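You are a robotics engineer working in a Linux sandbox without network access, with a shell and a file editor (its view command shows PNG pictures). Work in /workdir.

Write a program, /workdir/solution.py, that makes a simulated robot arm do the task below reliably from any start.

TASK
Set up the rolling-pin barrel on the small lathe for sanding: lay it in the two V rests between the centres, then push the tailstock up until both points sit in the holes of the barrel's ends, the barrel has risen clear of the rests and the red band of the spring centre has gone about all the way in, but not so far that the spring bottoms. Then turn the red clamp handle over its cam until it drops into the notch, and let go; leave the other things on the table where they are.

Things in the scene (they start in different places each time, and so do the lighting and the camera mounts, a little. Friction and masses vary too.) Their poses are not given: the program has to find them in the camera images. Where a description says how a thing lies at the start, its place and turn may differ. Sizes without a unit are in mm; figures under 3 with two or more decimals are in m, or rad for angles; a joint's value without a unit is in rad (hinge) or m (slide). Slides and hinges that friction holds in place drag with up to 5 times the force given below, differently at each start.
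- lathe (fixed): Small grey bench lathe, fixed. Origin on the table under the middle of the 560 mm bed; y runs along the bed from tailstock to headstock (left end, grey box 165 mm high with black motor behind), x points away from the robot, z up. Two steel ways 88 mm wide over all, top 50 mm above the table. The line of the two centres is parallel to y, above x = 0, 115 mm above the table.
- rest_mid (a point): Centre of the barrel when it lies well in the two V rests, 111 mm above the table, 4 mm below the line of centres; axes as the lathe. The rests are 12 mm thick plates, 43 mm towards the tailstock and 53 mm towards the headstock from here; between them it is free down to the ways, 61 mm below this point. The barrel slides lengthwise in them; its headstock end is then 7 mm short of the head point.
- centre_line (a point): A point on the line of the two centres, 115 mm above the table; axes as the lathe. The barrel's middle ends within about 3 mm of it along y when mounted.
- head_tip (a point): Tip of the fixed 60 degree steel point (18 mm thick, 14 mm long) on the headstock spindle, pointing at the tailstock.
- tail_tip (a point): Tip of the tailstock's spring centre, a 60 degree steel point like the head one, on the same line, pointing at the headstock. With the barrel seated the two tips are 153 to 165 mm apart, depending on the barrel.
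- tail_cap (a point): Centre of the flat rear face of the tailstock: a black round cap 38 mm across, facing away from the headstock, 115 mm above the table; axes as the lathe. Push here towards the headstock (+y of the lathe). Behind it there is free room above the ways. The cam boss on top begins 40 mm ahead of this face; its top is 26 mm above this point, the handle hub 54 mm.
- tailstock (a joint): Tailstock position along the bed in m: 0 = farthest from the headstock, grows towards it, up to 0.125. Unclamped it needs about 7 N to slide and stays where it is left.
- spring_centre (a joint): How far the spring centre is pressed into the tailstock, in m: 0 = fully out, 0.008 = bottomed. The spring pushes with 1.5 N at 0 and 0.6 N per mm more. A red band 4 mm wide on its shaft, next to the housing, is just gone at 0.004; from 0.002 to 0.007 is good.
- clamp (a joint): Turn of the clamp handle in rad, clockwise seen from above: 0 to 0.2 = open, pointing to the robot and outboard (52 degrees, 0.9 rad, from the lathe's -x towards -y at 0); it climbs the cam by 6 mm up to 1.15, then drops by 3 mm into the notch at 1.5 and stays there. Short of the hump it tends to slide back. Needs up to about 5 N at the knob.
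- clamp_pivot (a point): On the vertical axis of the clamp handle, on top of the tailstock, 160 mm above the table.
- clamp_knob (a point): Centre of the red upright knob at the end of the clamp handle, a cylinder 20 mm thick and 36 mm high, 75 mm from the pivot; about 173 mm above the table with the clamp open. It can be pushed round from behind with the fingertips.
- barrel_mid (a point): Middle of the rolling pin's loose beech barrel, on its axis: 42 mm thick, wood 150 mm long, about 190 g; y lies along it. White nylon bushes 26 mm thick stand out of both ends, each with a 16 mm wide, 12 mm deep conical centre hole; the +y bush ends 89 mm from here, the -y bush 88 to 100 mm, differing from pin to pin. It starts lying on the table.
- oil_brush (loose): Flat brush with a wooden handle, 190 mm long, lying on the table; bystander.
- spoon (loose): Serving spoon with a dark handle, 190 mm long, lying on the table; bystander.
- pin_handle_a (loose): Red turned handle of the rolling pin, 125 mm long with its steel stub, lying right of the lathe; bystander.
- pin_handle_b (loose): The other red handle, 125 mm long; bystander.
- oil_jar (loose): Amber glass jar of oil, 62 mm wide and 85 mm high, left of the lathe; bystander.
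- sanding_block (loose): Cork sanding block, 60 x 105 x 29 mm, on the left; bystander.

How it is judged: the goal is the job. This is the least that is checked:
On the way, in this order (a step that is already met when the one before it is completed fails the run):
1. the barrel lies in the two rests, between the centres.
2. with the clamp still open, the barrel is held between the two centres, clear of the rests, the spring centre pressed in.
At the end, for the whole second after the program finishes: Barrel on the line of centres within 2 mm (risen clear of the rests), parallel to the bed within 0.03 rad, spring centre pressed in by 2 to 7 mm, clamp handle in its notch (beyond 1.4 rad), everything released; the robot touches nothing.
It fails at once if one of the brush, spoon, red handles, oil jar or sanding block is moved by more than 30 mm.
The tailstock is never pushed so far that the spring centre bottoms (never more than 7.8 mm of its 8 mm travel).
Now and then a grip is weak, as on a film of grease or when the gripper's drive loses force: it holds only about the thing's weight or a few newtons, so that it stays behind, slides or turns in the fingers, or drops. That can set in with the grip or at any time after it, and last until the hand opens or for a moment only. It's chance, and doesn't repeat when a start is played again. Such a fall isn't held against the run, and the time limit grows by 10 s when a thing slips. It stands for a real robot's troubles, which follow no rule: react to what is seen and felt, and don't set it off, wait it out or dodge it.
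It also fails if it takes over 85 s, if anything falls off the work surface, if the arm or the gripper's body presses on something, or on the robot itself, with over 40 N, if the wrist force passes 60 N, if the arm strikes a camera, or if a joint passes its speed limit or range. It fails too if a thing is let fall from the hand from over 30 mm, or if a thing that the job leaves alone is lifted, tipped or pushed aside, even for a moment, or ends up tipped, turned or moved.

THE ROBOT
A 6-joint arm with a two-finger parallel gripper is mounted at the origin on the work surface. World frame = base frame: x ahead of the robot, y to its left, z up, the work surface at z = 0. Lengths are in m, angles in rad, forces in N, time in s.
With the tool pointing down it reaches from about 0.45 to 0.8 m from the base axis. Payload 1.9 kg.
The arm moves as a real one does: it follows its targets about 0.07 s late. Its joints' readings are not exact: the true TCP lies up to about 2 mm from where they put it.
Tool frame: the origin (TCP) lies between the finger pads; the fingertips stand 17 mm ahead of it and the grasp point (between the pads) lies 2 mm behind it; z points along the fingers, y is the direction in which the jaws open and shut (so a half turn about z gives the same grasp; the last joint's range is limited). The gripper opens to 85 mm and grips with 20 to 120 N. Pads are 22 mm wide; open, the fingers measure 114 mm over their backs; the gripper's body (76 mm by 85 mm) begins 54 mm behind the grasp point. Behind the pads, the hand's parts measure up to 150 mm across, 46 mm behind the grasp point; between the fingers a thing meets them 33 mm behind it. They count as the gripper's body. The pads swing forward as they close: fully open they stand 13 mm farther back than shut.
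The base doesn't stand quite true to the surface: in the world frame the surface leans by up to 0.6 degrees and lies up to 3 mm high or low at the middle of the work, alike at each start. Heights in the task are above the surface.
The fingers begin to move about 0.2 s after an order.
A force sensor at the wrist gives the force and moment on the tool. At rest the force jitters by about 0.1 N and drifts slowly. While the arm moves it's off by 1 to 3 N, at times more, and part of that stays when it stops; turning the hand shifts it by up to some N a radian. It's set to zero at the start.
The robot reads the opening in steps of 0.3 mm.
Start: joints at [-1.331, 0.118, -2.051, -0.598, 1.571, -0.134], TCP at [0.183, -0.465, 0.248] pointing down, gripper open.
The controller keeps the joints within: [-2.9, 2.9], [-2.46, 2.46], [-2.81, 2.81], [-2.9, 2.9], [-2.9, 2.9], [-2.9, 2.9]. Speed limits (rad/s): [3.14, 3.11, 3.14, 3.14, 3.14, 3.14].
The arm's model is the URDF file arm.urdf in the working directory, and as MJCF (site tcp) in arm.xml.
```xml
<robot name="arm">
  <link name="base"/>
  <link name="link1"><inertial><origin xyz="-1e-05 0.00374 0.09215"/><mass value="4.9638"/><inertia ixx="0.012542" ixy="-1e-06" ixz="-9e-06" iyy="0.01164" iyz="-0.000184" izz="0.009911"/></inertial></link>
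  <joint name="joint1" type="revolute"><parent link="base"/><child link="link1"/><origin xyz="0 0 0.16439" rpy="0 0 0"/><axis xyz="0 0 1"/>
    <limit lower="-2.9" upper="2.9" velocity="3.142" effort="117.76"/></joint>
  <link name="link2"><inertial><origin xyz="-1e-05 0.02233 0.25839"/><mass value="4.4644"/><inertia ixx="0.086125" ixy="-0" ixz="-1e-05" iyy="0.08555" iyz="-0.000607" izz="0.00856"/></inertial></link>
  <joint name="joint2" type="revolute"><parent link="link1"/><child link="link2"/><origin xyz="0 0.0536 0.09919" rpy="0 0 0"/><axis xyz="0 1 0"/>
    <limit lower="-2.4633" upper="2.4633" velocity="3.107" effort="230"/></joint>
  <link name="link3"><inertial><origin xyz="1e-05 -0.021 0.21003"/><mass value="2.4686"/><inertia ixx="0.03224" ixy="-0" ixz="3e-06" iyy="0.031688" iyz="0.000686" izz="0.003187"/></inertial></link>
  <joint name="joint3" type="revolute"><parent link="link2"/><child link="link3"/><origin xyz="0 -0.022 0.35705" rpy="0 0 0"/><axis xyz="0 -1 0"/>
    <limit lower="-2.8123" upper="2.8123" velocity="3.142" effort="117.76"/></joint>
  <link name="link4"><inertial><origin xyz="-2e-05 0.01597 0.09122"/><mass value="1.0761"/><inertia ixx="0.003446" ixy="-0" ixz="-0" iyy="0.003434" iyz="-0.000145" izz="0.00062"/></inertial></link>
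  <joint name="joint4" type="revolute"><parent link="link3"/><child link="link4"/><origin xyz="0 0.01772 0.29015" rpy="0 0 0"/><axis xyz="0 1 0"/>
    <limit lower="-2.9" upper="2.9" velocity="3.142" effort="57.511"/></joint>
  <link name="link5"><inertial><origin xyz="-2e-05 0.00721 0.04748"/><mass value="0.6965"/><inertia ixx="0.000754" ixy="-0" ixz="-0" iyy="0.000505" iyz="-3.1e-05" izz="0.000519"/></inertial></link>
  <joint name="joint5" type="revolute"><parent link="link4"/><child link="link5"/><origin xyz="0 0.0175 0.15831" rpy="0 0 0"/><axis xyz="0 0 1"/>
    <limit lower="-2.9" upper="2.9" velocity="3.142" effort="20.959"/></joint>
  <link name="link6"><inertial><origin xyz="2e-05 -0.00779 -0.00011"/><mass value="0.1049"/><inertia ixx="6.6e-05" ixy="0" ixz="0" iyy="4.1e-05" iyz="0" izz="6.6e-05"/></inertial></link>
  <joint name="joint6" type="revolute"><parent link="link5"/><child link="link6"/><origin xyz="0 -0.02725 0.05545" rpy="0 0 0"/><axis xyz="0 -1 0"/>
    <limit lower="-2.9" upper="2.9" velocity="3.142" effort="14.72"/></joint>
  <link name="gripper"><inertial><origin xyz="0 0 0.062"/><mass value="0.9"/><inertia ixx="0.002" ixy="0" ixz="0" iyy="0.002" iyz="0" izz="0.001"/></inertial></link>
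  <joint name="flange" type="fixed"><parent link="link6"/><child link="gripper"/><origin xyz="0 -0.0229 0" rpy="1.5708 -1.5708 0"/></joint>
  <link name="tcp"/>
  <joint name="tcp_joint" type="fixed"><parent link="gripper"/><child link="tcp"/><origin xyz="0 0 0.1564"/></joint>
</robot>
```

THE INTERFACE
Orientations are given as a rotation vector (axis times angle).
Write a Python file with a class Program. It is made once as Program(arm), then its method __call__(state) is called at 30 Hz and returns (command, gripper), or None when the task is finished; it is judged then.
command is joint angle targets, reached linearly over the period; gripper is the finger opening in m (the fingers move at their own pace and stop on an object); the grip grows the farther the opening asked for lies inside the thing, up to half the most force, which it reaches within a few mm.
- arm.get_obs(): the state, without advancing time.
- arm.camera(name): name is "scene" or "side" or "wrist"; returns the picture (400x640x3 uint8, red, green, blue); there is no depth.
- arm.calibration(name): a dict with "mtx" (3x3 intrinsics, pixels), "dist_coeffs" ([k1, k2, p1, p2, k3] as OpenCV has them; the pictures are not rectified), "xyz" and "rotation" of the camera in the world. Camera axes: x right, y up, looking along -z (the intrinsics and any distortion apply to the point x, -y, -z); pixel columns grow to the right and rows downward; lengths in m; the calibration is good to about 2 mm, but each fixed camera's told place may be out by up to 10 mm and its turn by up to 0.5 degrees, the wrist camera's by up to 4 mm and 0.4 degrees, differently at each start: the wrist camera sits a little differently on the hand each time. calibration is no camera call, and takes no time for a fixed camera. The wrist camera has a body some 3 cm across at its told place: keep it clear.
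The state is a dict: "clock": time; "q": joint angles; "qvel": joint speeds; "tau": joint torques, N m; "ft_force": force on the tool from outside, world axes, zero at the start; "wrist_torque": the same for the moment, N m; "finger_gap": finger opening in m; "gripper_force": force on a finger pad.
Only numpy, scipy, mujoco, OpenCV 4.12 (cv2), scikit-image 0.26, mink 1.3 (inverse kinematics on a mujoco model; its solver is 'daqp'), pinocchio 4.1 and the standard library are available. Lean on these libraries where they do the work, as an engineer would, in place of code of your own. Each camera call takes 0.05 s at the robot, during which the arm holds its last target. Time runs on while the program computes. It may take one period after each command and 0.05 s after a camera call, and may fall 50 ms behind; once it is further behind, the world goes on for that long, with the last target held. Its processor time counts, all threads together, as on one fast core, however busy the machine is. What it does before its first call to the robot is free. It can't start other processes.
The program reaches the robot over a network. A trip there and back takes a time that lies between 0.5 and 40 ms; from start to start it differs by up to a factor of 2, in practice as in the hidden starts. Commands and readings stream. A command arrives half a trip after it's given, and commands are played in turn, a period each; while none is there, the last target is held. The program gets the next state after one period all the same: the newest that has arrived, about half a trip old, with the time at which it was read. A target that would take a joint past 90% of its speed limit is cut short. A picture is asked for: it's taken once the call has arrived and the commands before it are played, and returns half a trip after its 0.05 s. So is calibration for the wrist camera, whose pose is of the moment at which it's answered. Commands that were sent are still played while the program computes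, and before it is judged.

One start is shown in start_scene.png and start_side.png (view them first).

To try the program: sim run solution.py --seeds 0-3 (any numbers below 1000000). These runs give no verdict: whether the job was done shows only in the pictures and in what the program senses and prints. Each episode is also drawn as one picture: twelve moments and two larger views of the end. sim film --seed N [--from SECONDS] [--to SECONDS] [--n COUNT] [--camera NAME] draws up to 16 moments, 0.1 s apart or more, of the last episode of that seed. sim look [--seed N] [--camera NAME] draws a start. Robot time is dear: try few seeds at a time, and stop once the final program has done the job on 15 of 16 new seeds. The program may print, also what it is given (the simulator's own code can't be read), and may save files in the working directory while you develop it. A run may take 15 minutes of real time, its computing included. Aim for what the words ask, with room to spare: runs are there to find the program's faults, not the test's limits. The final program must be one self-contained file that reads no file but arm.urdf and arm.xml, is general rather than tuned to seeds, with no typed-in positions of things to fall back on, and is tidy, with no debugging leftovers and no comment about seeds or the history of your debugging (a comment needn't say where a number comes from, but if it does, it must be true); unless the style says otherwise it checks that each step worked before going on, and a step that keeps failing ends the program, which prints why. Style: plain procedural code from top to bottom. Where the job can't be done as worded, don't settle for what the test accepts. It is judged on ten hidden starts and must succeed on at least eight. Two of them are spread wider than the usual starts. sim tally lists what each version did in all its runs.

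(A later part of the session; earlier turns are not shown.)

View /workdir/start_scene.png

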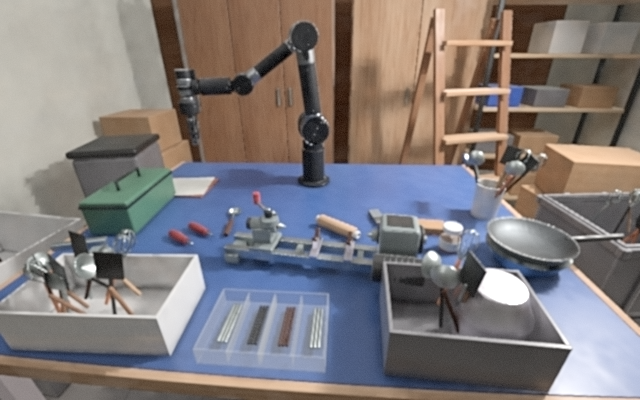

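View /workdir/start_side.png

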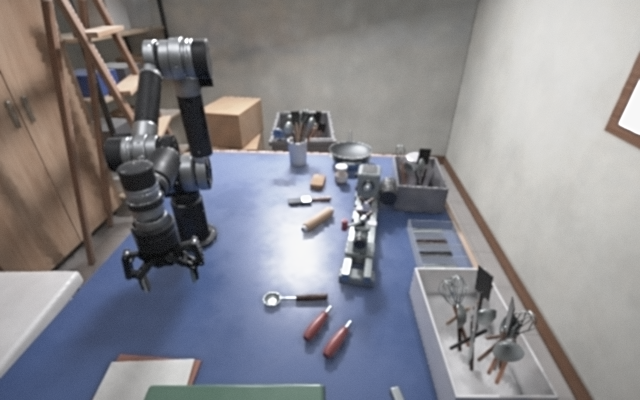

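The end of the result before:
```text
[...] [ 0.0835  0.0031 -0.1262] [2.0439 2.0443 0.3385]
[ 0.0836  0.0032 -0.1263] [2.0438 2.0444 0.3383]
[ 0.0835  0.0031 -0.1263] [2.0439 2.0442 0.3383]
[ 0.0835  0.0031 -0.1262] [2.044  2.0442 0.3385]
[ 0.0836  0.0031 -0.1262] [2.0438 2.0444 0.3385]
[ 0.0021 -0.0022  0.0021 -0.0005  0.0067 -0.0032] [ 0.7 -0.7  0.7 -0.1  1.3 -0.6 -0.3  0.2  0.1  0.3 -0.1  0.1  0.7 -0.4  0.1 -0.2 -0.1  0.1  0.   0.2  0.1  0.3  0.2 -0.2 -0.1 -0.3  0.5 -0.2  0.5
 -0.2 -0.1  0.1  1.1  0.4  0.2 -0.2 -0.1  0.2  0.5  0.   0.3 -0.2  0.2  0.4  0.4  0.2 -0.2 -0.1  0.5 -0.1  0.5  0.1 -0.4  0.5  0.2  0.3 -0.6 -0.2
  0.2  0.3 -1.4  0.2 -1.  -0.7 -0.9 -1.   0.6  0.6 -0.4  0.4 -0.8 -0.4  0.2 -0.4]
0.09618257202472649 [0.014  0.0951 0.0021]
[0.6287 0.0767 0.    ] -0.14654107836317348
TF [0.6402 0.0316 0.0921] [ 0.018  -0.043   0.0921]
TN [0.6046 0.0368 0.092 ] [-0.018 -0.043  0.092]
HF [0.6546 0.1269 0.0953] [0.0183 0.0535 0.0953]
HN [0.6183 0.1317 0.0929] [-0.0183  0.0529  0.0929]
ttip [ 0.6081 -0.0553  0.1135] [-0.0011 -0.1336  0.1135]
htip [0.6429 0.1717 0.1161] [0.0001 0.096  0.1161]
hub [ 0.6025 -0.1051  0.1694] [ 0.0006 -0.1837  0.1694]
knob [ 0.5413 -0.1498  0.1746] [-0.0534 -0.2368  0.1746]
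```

```bash
cd /workdir; cat >> dev/g2.py <<'E'
def ortho(v,z,x=(-.09,.17),y=(-.36,.28),k=2000):
    Y,X=np.meshgrid(np.arange(y[1],y[0],-1/k),np.arange(x[1],x[0],-1/k))
    W=np.stack([X,Y,X*0+z],-1).reshape(-1,3)@L.T+o
    uv=proj(v,W,s.x[:6]).reshape(*X.shape,2).astype(np.float32)
    im=cv2.remap(v['img'][...,::-1].copy(),uv,None,cv2.INTER_CUBIC)
    for t in np.arange(-.35,.28,.05):
        c=int((y[1]-t)*k); cv2.line(im,(c,0),(c,im.shape[0]),(0,255,255),1); cv2.putText(im,'%d'%round(t*1e3),(c,12),0,.4,(0,255,255))
    for t in np.arange(-.05,.17,.05):
        c=int((x[1]-t)*k); cv2.line(im,(0,c),(im.shape[1],c),(0,255,255),1)
    return im
cv2.imwrite('m.png',np.vstack([ortho(r[0],.05),ortho(r[0],.115),ortho(r[2],.14)]))
E
python dev/g2.py >/dev/null
```

View /workdir/m.png

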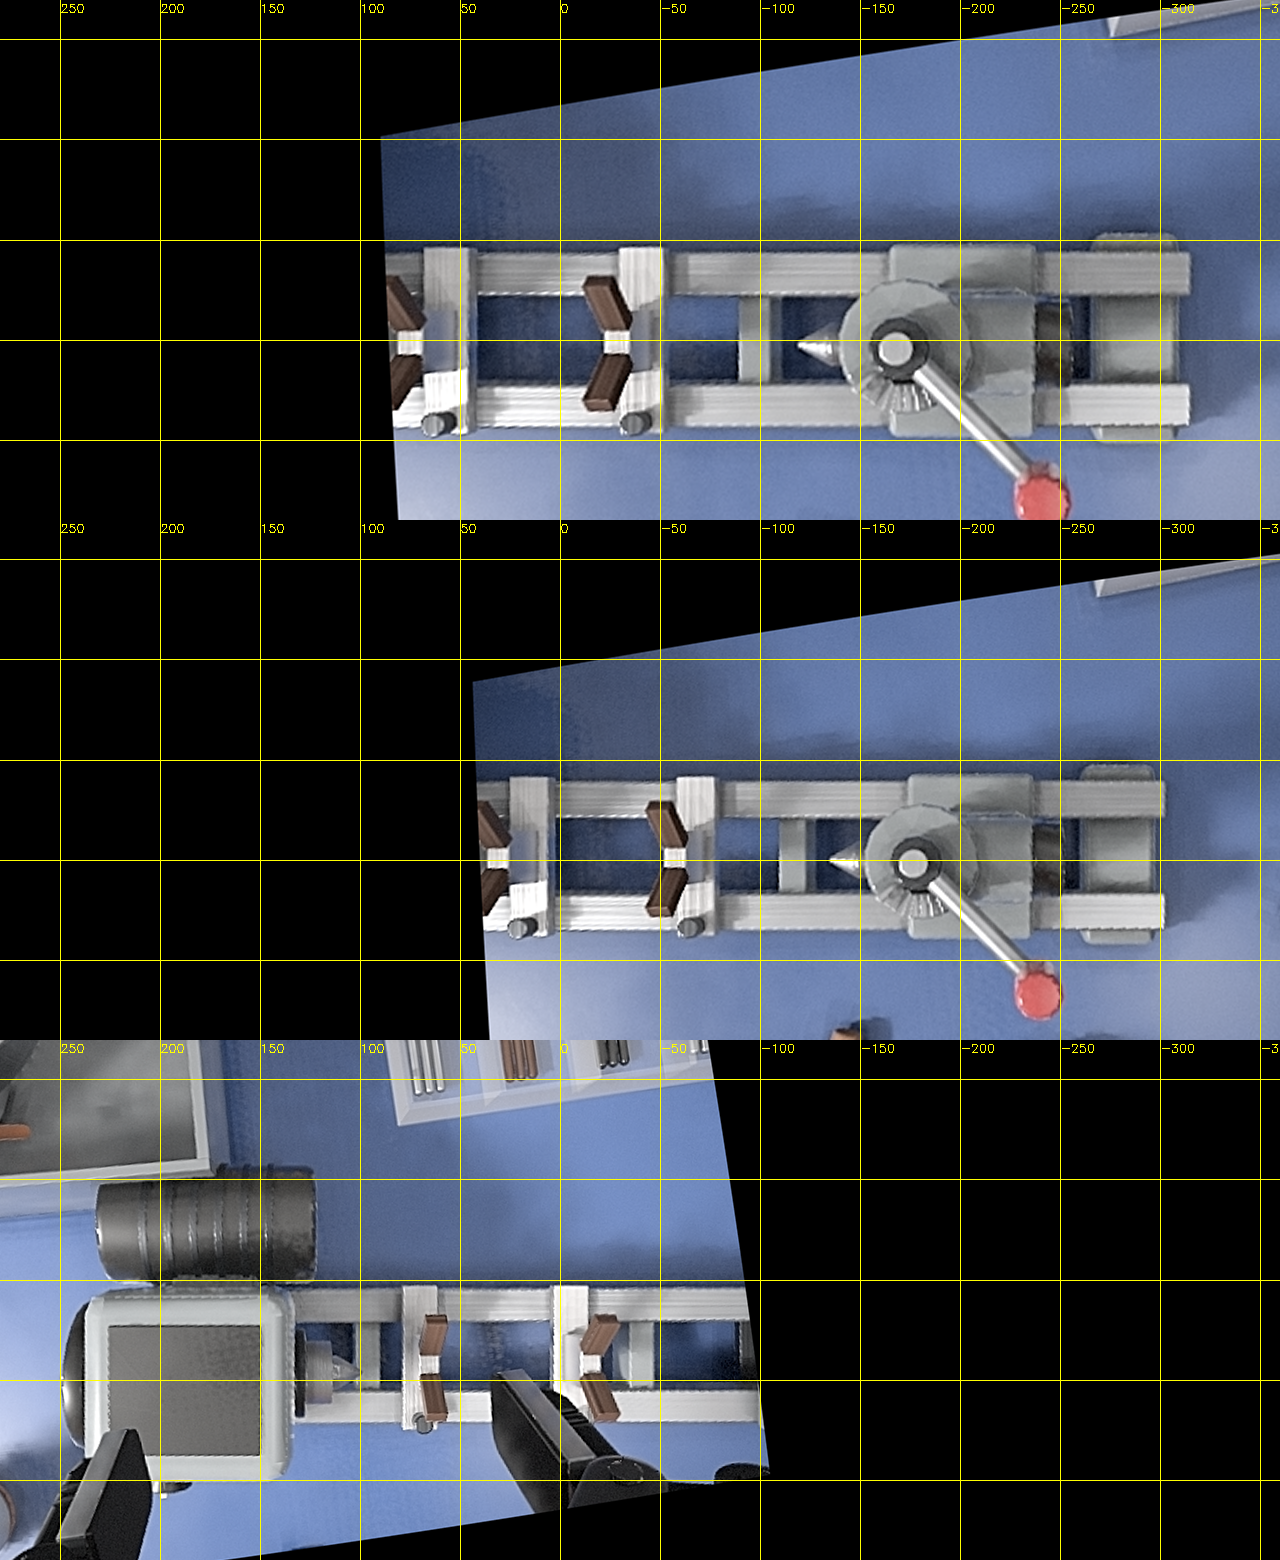

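```bash
cd /workdir; cat > dev/core.py <<'E'
"""Mount the rolling-pin barrel between the lathe's centres and clamp the tailstock.

The job is a generator of (joint targets, finger opening); see do_job() at the bottom.
A pose is (x, y, z, yaw, tilt, roll) of the TCP. At zero angles the tool points down with its camera
towards +x; tilt swings the fingers towards the camera's side; roll turns about the yaw direction.
Lathe coordinates have their origin on the table under rest_mid and the lathe's own axes.
"""
from itertools import permutations, product
from types import SimpleNamespace

import cv2
import mink
import mujoco
import numpy as np
from scipy.ndimage import gaussian_filter1d, map_coordinates
from scipy.optimize import least_squares
from scipy.spatial.transform import Rotation

DT = 1 / 30
OPEN, GRIP, SHUT = 0.085, 0.030, 0.0
SAFE_Z = 0.235              # TCP height at which hand and barrel clear everything on the lathe
LOOK_TILT = 0.33            # tilt at which the wrist camera looks straight down

BARREL_R, WOOD_HALF, BUSH_R, HOLE_DEPTH = 0.021, 0.075, 0.013, 0.012
REST_Z, CENTRE_Z, HEAD_TIP_Y, HEAD_GAP = 0.111, 0.115, 0.096, 0.007
V_BLOCKS = np.array([[x, y, 0.093] for y in (-0.043, 0.053) for x in (-0.018, 0.018)])
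PIVOT_TO_TIP, PIVOT_TO_CAP, HUB_Z = 0.050, 0.067, 0.169
KNOB_ARM, KNOB_R, KNOB_Z, KNOB_BEARING = 0.075, 0.010, 0.173, np.pi + 0.9


class StepFailed(Exception):
    """A step did not work and cannot be put right."""


# ---------------------------------------------------------------- kinematics and motion

def connect(arm):
    """Everything the steps share: the arm, its model, the camera's model and the last command."""
    state = arm.get_obs()
    robot = SimpleNamespace(arm=arm, state=state, q=np.array(state["q"]), opening=OPEN)
    robot.config = mink.Configuration(mujoco.MjModel.from_xml_path("arm.xml"))
    robot.task = mink.FrameTask("tcp", "site", position_cost=1.0, orientation_cost=0.3)
    position, axes = tcp_frame(robot, robot.q)
    robot.pose = np.r_[position, np.arctan2(axes[1, 0], axes[0, 0]), 0.0, 0.0]
    told = arm.calibration("wrist")
    optical = Rotation.from_rotvec(told["rotation"]).as_matrix() @ np.diag([1.0, -1.0, -1.0])
    robot.camera = SimpleNamespace(
        mtx=np.array(told["mtx"]), dist=np.array(told["dist_coeffs"]),
        place=axes.T @ (told["xyz"] - position), axes=axes.T @ optical)
    return robot


def tcp_frame(robot, q):
    robot.config.update(np.array(q))
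    frame = robot.config.get_transform_frame_to_world("tcp", "site")
    return frame.translation().copy(), frame.rotation().as_matrix()


def tool_axes(yaw, tilt=0.0, roll=0.0):
    return Rotation.from_euler("ZXY", [yaw, np.pi + roll, tilt]).as_matrix()


def wrap(angle):
    return (angle + np.pi) % (2 * np.pi) - np.pi


def make_pose(position, yaw, tilt=0.0, roll=0.0):
    """A pose whose yaw is within half a turn of the arm's bearing, as the last joint needs it."""
    bearing = np.arctan2(position[1], position[0])
    return np.r_[position, bearing + wrap(yaw - bearing), tilt, roll]


def shifted(pose, offset):
    return pose + np.r_[offset, 0.0, 0.0, 0.0]


def at_height(pose, z):
    return shifted(pose, [0.0, 0.0, z - pose[2]])


def solve_joints(robot, pose, q):
    """Joint angles for a pose, searched from q; None if it is out of reach."""
    robot.config.update(q)
    robot.task.set_target(mink.SE3.from_rotation_and_translation(
        mink.SO3.from_matrix(tool_axes(*pose[3:])), pose[:3]))
    for _ in range(25):
        step = mink.solve_ik(robot.config, [robot.task], 1.0, "daqp", damping=1e-6)
        size = np.abs(step).max()
        robot.config.integrate_inplace(step * min(1.0, 0.5 / (size + 1e-9)), 1.0)
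        if size < 2e-3:
            break
    return robot.config.q if np.abs(robot.task.compute_error(robot.config)).max() < 1e-3 else None


def step_to(robot, pose):
    q = solve_joints(robot, pose, robot.q)
    if q is None:
        raise StepFailed(f"the pose {pose.round(3)} is out of reach")
    robot.q, robot.pose = q, pose
    yield robot.q, robot.opening


def hold(robot, seconds):
    """Stand still; returns the mean wrist force meanwhile."""
    forces = []
    for _ in range(max(1, round(seconds / DT))):
        yield robot.q, robot.opening
        forces.append(robot.state["ft_force"])
    return np.mean(forces, axis=0)


def move(robot, goal, speed=0.35, stop=None):
    """Smooth straight move at the given mean speed; returns True if stop() cut it short."""
    start = robot.pose
    distance = np.linalg.norm(goal[:3] - start[:3])
    seconds = max(distance / speed, np.sqrt(distance / 0.45), np.abs(goal[3:] - start[3:]).max() / 1.35, 0.2)
    for share in np.linspace(0, 1, int(seconds / DT) + 2)[1:]:
        yield from step_to(robot, start + (goal - start) * (1 - np.cos(np.pi * share)) / 2)
        if stop and stop():
            return True
    return False


def creep(robot, goal, speed, stop):
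    """Straight move at a steady speed; returns True if stop() cut it short."""
    start = robot.pose
    steps = int(np.linalg.norm(goal[:3] - start[:3]) / speed / DT) + 1
    for share in np.linspace(0, 1, steps + 1)[1:]:
        yield from step_to(robot, start + (goal - start) * share)
        if stop():
            return True
    return False


def travel(robot, goal):
    """Go to a pose at or above the safe height, rising first if the hand is low."""
    if robot.pose[2] < SAFE_Z - 0.01:
        yield from move(robot, at_height(robot.pose, SAFE_Z))
    yield from move(robot, goal)


# ---------------------------------------------------------------- the wrist camera

def take_view(robot):
    """A rectified picture with the hand's frame and its warmth: > 0 wood and red, < 0 the blue table."""
    yield from hold(robot, 0.2)
    picture = robot.arm.camera("wrist")
    position, axes = tcp_frame(robot, robot.arm.get_obs()["q"])
    image = cv2.undistort(picture, robot.camera.mtx, robot.camera.dist).astype(np.float32)
    red, green, blue = cv2.split(cv2.GaussianBlur(image, (3, 3), 0))
    total = red + green + blue + 30
    return SimpleNamespace(image=image, warmth=(red - blue) / total, redness=(red - 2 * green + blue) / total,
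                           position=position, axes=axes, camera=robot.camera)


def look_from(robot, eye, yaw, tilt=LOOK_TILT):
    """Put the camera at eye and take a view."""
    yield from travel(robot, make_pose(eye - tool_axes(yaw, tilt) @ robot.camera.place, yaw, tilt))
    return (yield from take_view(robot))


def eye_of(view, camera=None):
    camera = camera or view.camera
    return view.position + view.axes @ camera.place, view.axes @ camera.axes


def project(view, points, camera=None):
    eye, axes = eye_of(view, camera)
    rays = (points - eye) @ axes @ view.camera.mtx.T
    return rays[..., :2] / rays[..., 2:]


def unproject(view, pixels, z):
    """Where the pixels' rays meet the level plane at height z."""
    eye, axes = eye_of(view)
    rays = np.c_[pixels, np.ones(len(pixels))] @ np.linalg.inv(view.camera.mtx).T @ axes.T
    return eye + rays * (z - eye[2]) / rays[:, 2:]


def pixels_per_metre(view, z):
    eye, axes = eye_of(view)
    return view.camera.mtx[0, 0] * -axes[2, 2] / (eye[2] - z)


def sample(view, layer, points):
    """Values of an image layer where the world points appear."""
    pixels = project(view, points)
    return map_coordinates(layer, [pixels[..., 1], pixels[..., 0]], order=1, mode="nearest")


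def wood_mask(view):
    return ((view.warmth > 0.05) & (view.redness < 0.08)).astype(np.uint8)


def outlines(mask, least_pixels):
    contours = cv2.findContours(mask, cv2.RETR_EXTERNAL, cv2.CHAIN_APPROX_NONE)[0]
    return [c[:, 0].astype(np.float32) for c in contours if cv2.contourArea(c) > least_pixels]


def centroid(outline):
    moments = cv2.moments(outline)
    return np.array([moments["m10"], moments["m01"]]) / moments["m00"]


def flat_area(view, outline, z):
    return cv2.contourArea(unproject(view, outline, z)[:, :2].astype(np.float32))


# ---------------------------------------------------------------- finding the lathe

def make_lathe(x, y, z, yaw):
    return SimpleNamespace(origin=np.array([x, y, z]), yaw=yaw, axes=Rotation.from_euler("z", yaw).as_matrix())


def to_world(lathe, points):
    return lathe.origin + np.asarray(points) @ lathe.axes.T


def to_lathe(lathe, points):
    return (points - lathe.origin) @ lathe.axes


def block_pixels(view):
    """Centres of the wood-coloured spots that have the size of one side of a V rest."""
    spots = [o for o in outlines(wood_mask(view), 40) if 250e-6 < flat_area(view, o, V_BLOCKS[0, 2]) < 900e-6]
    return np.array([centroid(o) for o in spots]).reshape(-1, 2)


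def spot_lathe(views):
    """Rough lathe frame from the pattern of the four brown blocks of the V rests, or None."""
    best, least = None, 0.005
    for view in views:
        spots = unproject(view, block_pixels(view), V_BLOCKS[0, 2])
        for tail, head in permutations(spots, 2):
            along = head - tail
            if along[1] < 0 or abs(np.linalg.norm(along) - (V_BLOCKS[2, 1] - V_BLOCKS[0, 1])) > 0.01:
                continue
            lathe = make_lathe(0.0, 0.0, 0.0, np.arctan2(-along[0], along[1]))
            lathe.origin = tail - lathe.axes @ V_BLOCKS[0]
            miss = np.linalg.norm(to_world(lathe, V_BLOCKS)[:, None] - spots, axis=2).min(axis=1).max()
            if miss < least:
                best, least = lathe, miss
    return best


def fit_lathe(robot, lathe, views):
    """Fit the lathe's frame and the camera's true seat on the hand together to the blocks in all views."""
    matches = []
    for view in views:
        pixels = block_pixels(view)
        for spot, pixel in zip(to_lathe(lathe, unproject(view, pixels, V_BLOCKS[0, 2])), pixels):
            misses = np.linalg.norm(V_BLOCKS - spot, axis=1)
            if misses.min() < 0.016:
                matches.append((view, V_BLOCKS[misses.argmin()], pixel))

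    def seated(x):
        return SimpleNamespace(place=robot.camera.place + x[4:7],
                               axes=robot.camera.axes @ Rotation.from_rotvec(x[7:]).as_matrix())

    def residuals(x):
        trial, camera = make_lathe(*x[:4]), seated(x)
        misses = [project(view, to_world(trial, block), camera) - pixel for view, block, pixel in matches]
        return np.r_[np.ravel(misses) / 0.5, x[2] / 0.003, x[4:7] / 0.0025, x[7:] / 0.004]

    fit = least_squares(residuals, np.r_[lathe.origin, lathe.yaw, np.zeros(6)], loss="soft_l1", x_scale=0.01)
    error = np.median(np.abs(fit.fun[:-7])) * 0.5
    print("lathe", fit.x.round(4), len(matches), round(error, 2))
    if len(matches) < 9 or error > 1.0:
        raise StepFailed(f"the V rests were not seen well ({len(matches)} sightings, {error:.1f} px off)")
    vars(robot.camera).update(vars(seated(fit.x)))
    return make_lathe(*fit.x[:4])


def survey(robot):
    """Overlapping views from high above, across the part of the table that the arm reaches."""
    views = []
    for bearing in (-0.36, 0.05, 0.46):
        eye = np.array([0.59 * np.cos(bearing), 0.59 * np.sin(bearing), 0.60])
        views.append((yield from look_from(robot, eye, bearing / 2, 0.25)))
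    return views


def locate_lathe(robot, views):
    lathe = spot_lathe(views)
    if lathe is None:
        raise StepFailed("the lathe's V rests were not found")
    for side in (1, -1):
        yaw = lathe.yaw + side * 1.1
        eye = to_world(lathe, [0.0, 0.0, 0.365]) + 0.04 * np.array([np.cos(yaw), np.sin(yaw), 0.0])
        views = views + [(yield from look_from(robot, eye, yaw, 0.0))]
    return fit_lathe(robot, lathe, views)


# ---------------------------------------------------------------- finding the barrel

def barrel_outlines(view, z):
    """Outlines of the wood-coloured shapes that are nearly as thick as the barrel."""
    size = int(0.028 * pixels_per_metre(view, z)) // 2 * 2 + 1
    wood = cv2.morphologyEx(wood_mask(view), cv2.MORPH_CLOSE, np.ones((3, 3), np.uint8))
    core = (cv2.distanceTransform(wood, cv2.DIST_L2, 5) > size / 2).astype(np.uint8)
    near_core = cv2.distanceTransform(1 - core, cv2.DIST_L2, 5) < 0.65 * size
    return outlines(wood & near_core, size * size)


def spot_barrel(views):
    """Rough middle and axis of the shape most like the barrel, or None."""
    best, least = None, 0.35
    for view in views:
        for outline in barrel_outlines(view, BARREL_R):
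            flat = unproject(view, outline, BARREL_R)[:, :2].astype(np.float32)
            centre, sides, degrees = cv2.minAreaRect(flat * 1000)
            angle = np.radians(degrees + 90 * (sides[1] > sides[0]))
            miss = abs(np.log(max(sides) / 160)) + abs(np.log(min(sides) / 45))
            if miss < least:
                best, least = SimpleNamespace(mid=np.r_[np.array(centre) / 1000, BARREL_R],
                                              axis=np.array([np.cos(angle), np.sin(angle), 0.0])), miss
    return best


def axis_from(heading, pitch):
    return np.array([np.cos(heading) * np.cos(pitch), np.sin(heading) * np.cos(pitch), np.sin(pitch)])


def level_across(axis):
    across = np.array([-axis[1], axis[0], 0.0])
    return across / np.linalg.norm(across)


def silhouette(view, mid, axis):
    across, turn = level_across(axis), np.linspace(0, 2 * np.pi, 24, endpoint=False)[:, None]
    ring = np.cos(turn) * across + np.sin(turn) * np.cross(axis, across)
    rims = [mid + end * axis * (WOOD_HALF - inset) + ring * (BARREL_R - chamfer)
            for end in (-1, 1) for inset, chamfer in ((0.0, 0.002), (0.002, 0.0))]
    pixels = project(view, np.concatenate(rims))
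    return pixels[cv2.convexHull(pixels.astype(np.float32), returnPoints=False)[:, 0]]


def outside_by(hull, pixels):
    """Signed distance of the pixels from a convex polygon."""
    edges = np.roll(hull, -1, axis=0) - hull
    normals = edges[:, ::-1] * [1, -1] / (np.linalg.norm(edges, axis=1, keepdims=True) + 1e-9)
    return (pixels @ normals.T - (hull * normals).sum(axis=1)).max(axis=1)


def fit_barrel(views, guess):
    """Fit the wooden cylinder to its outlines; None if they do not bear it out."""
    seen = []
    for view in views:
        hull = silhouette(view, guess.mid, guess.axis)
        shapes = barrel_outlines(view, guess.mid[2])
        overlaps = [np.sum(outside_by(hull, shape[::4]) < 15) for shape in shapes]
        if shapes and max(overlaps) > 10:
            shape = shapes[np.argmax(overlaps)][::4]
            seen.append((view, shape[np.all((shape > 4) & (shape < np.array(view.warmth.shape[::-1]) - 5), axis=1)]))
    if len(seen) < len(views):
        return None
    start = np.r_[guess.mid, np.arctan2(guess.axis[1], guess.axis[0]), np.arcsin(guess.axis[2])]

    def residuals(x):
        misses = [outside_by(silhouette(view, x[:3], axis_from(*x[3:])), shape) + 0.7 for view, shape in seen]
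        return np.r_[np.concatenate(misses), (x - start) / [0.02, 0.02, 0.02, 0.3, 0.1]]

    fit = SimpleNamespace(x=start)
    for scale in (6.0, 1.2):
        fit = least_squares(residuals, fit.x, loss="cauchy", f_scale=scale, x_scale=[1, 1, 1, 15, 15], max_nfev=15)
    agreeing = np.mean(np.abs(fit.fun[:-5]) < 2.5)
    print("barrel", fit.x.round(4), round(agreeing, 2))
    return SimpleNamespace(mid=fit.x[:3], axis=axis_from(*fit.x[3:])) if agreeing > 0.6 else None


def bush_end(view, barrel, end):
    """How far the white bush reaches from the barrel's middle, at the end +1 or -1 of its axis."""
    across = level_across(barrel.axis)
    turn = np.linspace(-0.7, 0.7, 9)[:, None, None]
    reach = np.arange(0.081, 0.108, 0.00025)
    ring = BUSH_R * (np.sin(turn) * across + np.cos(turn) * np.cross(barrel.axis, across))
    points = barrel.mid + ring + end * reach[:, None] * barrel.axis
    fall = -gaussian_filter1d(sample(view, view.image[..., 0], points).mean(axis=0), 2, order=1)
    plausible = (reach > 0.085) & (reach < 0.103)
    return reach[plausible][fall[plausible].argmax()]


def measure_barrel(robot, guess):
    """Exact pose from two near views. The axis returned points to the shorter bush."""
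    bearing = np.arctan2(guess.mid[1], guess.mid[0])
    above = np.r_[guess.mid[:2], 0.385]
    aside = above + 0.07 * np.array([np.cos(bearing), np.sin(bearing), 0.0])
    views = [(yield from look_from(robot, aside, bearing, LOOK_TILT - 0.2)),
             (yield from look_from(robot, above, bearing))]
    barrel = fit_barrel(views, guess)
    if barrel is not None:
        barrel.view = views[1]
        ends = [bush_end(views[1], barrel, end) for end in (1, -1)]
        print("ends", ends)
        barrel.axis = barrel.axis if ends[0] < ends[1] else -barrel.axis
        barrel.head_end, barrel.tail_end = sorted(ends)
    return barrel
E
cat > dev/rec.py <<'E'

class Program:
    def __init__(self, arm):
        self.robot = connect(arm); self.steps = do_job(self.robot); self.log=[]
    def __call__(self, state):
        self.robot.state = state
        out=None
        try: out=next(self.steps,None)
        except StepFailed as e: print('FAILED',e)
        except Exception:
            import traceback; print(traceback.format_exc())
        self.log.append((state,self.robot.pose.copy()))
        if out is None:
            import pickle,time
            name='data/r_%d.pkl'%int(time.time()*10); print(name,state['clock'])
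            pickle.dump(dict(log=self.log,views=VIEWS,extra=EXTRA),open(name,'wb'))
        return out
VIEWS=[];EXTRA={}
_tv=take_view
def take_view(robot):
    v=yield from _tv(robot)
    VIEWS.append(dict(image=v.image.astype(np.uint8),position=v.position,axes=v.axes,camera=v.camera,t=robot.state['clock']))
    return v
E
cat > dev/e1.py <<'E'

def do_job(robot):
    views = yield from survey(robot)
    lathe = yield from locate_lathe(robot, views); EXTRA['lathe']=lathe
    print(robot.state['clock'])
    barrel = yield from measure_barrel(robot, spot_barrel(views))
    print(robot.state['clock'])
    s = -1 if barrel.axis[0] > 0 else 1
    yaw = np.arctan2(s*barrel.axis[1], s*barrel.axis[0])
    grasp = make_pose(barrel.mid+[0,0,0.002], yaw)
    robot.opening=0.075
    yield from travel(robot, at_height(grasp,SAFE_Z))
    yield from move(robot, grasp, 0.2)
    print((yield from hold(robot,0.3)))
    robot.opening=GRIP
    yield from hold(robot,0.9)
    print(robot.state)
    yield from move(robot, at_height(grasp,SAFE_Z))
    place = make_pose(to_world(lathe,[0,HEAD_TIP_Y-HEAD_GAP-barrel.head_end,REST_Z+0.002]), lathe.yaw+s*np.pi/2)
    yield from move(robot, at_height(place,SAFE_Z))
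    yield from move(robot, shifted(place,[0,0,0.04]))
    v=yield from take_view(robot)
    fit_barrel([v],SimpleNamespace(mid=robot.pose[:3]-[0,0,.002],axis=lathe.axes[:,1])); print(robot.pose)
    yield from move(robot, shifted(place,[0,0,0.008]))
    f0=yield from hold(robot,0.3)
    print('touch',(yield from creep(robot, shifted(place,[0,0,-0.008]),0.012,lambda: robot.state['ft_force'][2]-f0[2]>4)),robot.pose-place,robot.state['clock'])
    robot.opening=0.07
    yield from hold(robot,0.7)
    yield from move(robot, at_height(place,SAFE_Z))
    robot.opening=OPEN
    v=yield from look_from(robot,to_world(lathe,[0,-0.06,0.385]),lathe.yaw)
    b=fit_barrel([v],SimpleNamespace(mid=to_world(lathe,[0,0,REST_Z]),axis=lathe.axes[:,1])); print(to_lathe(lathe,b.mid),bush_end(v,b,-1))
    tilt=0.55; Y=lathe.yaw+np.pi/2
    def push_pose(cap,z=0): return make_pose(to_world(lathe,[0,cap,CENTRE_Z+z])-tool_axes(Y,tilt)@[0.011,0,0.017],Y,tilt)
    seat=HEAD_TIP_Y-(barrel.head_end+barrel.tail_end-2*HOLE_DEPTH)-PIVOT_TO_TIP-PIVOT_TO_CAP
    print('seat',seat)
    cap=-0.262
    for c in (0.001,0.003,0.005):
        robot.opening=SHUT
        yield from travel(robot,at_height(push_pose(cap),SAFE_Z))
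        yield from move(robot,push_pose(cap),0.2)
        f0=yield from hold(robot,0.3)
        stop=lambda: np.linalg.norm(robot.state['ft_force']-f0)>48
        yield from creep(robot,push_pose(seat+c),0.015 if c<.002 else 0.006,stop)
        yield from hold(robot,0.4)
        cap=seat+c-0.008
        yield from move(robot,push_pose(cap))
        yield from move(robot,at_height(push_pose(cap),SAFE_Z))
        robot.opening=OPEN
        yield from look_from(robot,to_world(lathe,[0,seat+0.09,0.35]),Y,0.2)
        yield from look_from(robot,to_world(lathe,[0,seat+0.22,0.33]),Y,0.0)
        if c<.002:
            yield from look_from(robot,to_world(lathe,[0.12,seat+0.16,0.32]),lathe.yaw+0.5,-0.1)
        print(robot.state['clock'])
    pivot=seat+0.005+PIVOT_TO_CAP
    def knob_pose(a):
        b=KNOB_BEARING-a; t=lathe.yaw+b+np.pi/2
        return make_pose(to_world(lathe,[KNOB_ARM*np.cos(b),pivot+KNOB_ARM*np.sin(b),KNOB_Z+0.011])+0.021*np.array([np.cos(t),np.sin(t),0]),t)
    robot.opening=SHUT
    yield from travel(robot,at_height(knob_pose(-0.08),SAFE_Z))
    yield from move(robot,knob_pose(-0.08),0.1)
    f0=yield from hold(robot,0.3)
    for a in np.arange(-0.08,1.6,0.015):
        yield from step_to(robot,knob_pose(a))
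        if np.linalg.norm(robot.state['ft_force']-f0)>30: break
    print('a',a,robot.state['clock'])
    yield from move(robot,knob_pose(a-0.1))
    yield from move(robot,at_height(robot.pose,SAFE_Z))
    robot.opening=OPEN
    yield from look_from(robot,to_world(lathe,[0,seat+0.09,0.38]),lathe.yaw)
E
cat dev/core.py dev/e1.py dev/rec.py > dev/t.py; sim run dev/t.py --seeds 0
```

```text
seed 0: ran (54.13 s)
  peaks (forces smoothed over 0.04 s; joint_speed as a share of its limit): {'wrist_N': 36.06, 'joint_speed': 0.9}
  printed:
    lathe [ 0.6288  0.077   0.0007 -0.1446  0.0015 -0.0031  0.001   0.0018  0.0091
     -0.0043] 16 0.3
    6.7667
    barrel [ 0.3939 -0.1985  0.0214  0.6937 -0.0078] 0.99
    ends [np.float64(0.08950000000000001), np.float64(0.09150000000000001)]
    8.8083
    [ 0.82343791 -0.96671578 -0.35957149]
    {'clock': 12.6333, 'q': array([-0.61902437,  0.77412312, -2.46165823, -1.66649729,  1.5709136 ,
            1.82903523]), 'qvel': array([ 0.00190035, -0.0003515 , -0.00090777, -0.00196979, -0.00051662,
            0.00196725]), 'tau': array([ -5.54540077, -32.52818741,   7.81294192,  -6.19848103,
             0.85943019,   0.81678386]), 'ft_force': array([ 0.79897647, -0.74208592, -1.77614387]), 'wrist_torque': array([-0.04638752, -0.0237423 ,  0.00841805]), 'gripper_force': 60.620906352996826, 'finger_gap': 0.0402}
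    barrel [0.6285 0.076  0.1506 1.4269 0.0232] 0.84
    [ 0.62875266  0.07649635  0.15371126 -1.71538802  0.          0.        ]
    touch True [ 0.          0.         -0.00214634  0.          0.          0.        ] 16.55
    barrel [ 0.6287  0.0755  0.1124  1.4247 -0.04  ] 0.81
    [ 9.63957259e-05 -1.50668765e-03  1.11688075e-01] 0.09075000000000001
    seat -0.17800000000000005
    31.05
    37.4583
    43.7
    a 1.5999999999999999 50.2833
    data/r_17992180830.pkl 52.7167
seed 0 drawn, picture: /workdir/pics/film_4_0.png
1 run
```

View /workdir/pics/film_4_0.png

```bash
cd /workdir; python -c "import matplotlib; print(matplotlib.__version__)"; cat > dev/show.py <<'E'
import pickle,sys,cv2,numpy as np,glob
f=sys.argv[1] if sys.argv[1]!='-' else sorted(glob.glob('data/r_*'))[-1]
d=pickle.load(open(f,'rb'));V=d['views'];print(len(V))
idx=[int(a) for a in sys.argv[2:]] or range(len(V))
ims=[]
for i in idx:
    im=V[i]['image'][...,::-1].copy();cv2.putText(im,'%d t=%.1f'%(i,V[i]['t']),(5,15),0,.5,(0,255,255));ims.append(im)
while len(ims)%3: ims.append(ims[0]*0)
cv2.imwrite('m.png',np.vstack([np.hstack(ims[i:i+3]) for i in range(0,len(ims),3)]))
E
python dev/show.py - 0 1 2 6 7 8 9 10 11 12 13 14 15 16
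```

View /workdir/m.png

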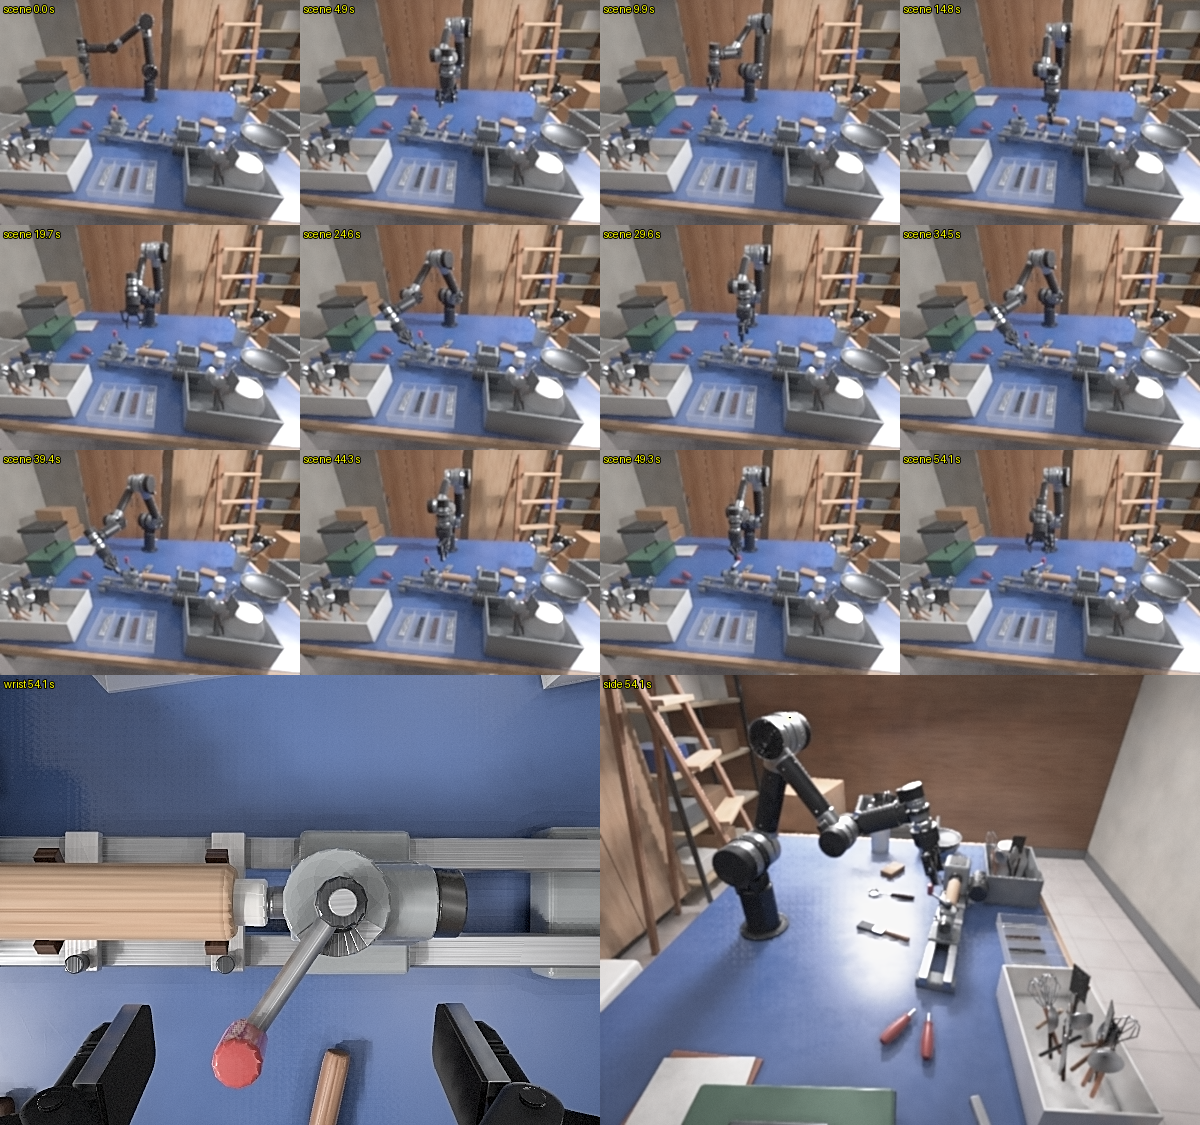

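```text
17
Traceback (most recent call last):
  File "<string>", line 1, in <module>
    import matplotlib; print(matplotlib.__version__)
    ^^^^^^^^^^^^^^^^^
ModuleNotFoundError: No module named 'matplotlib'
```

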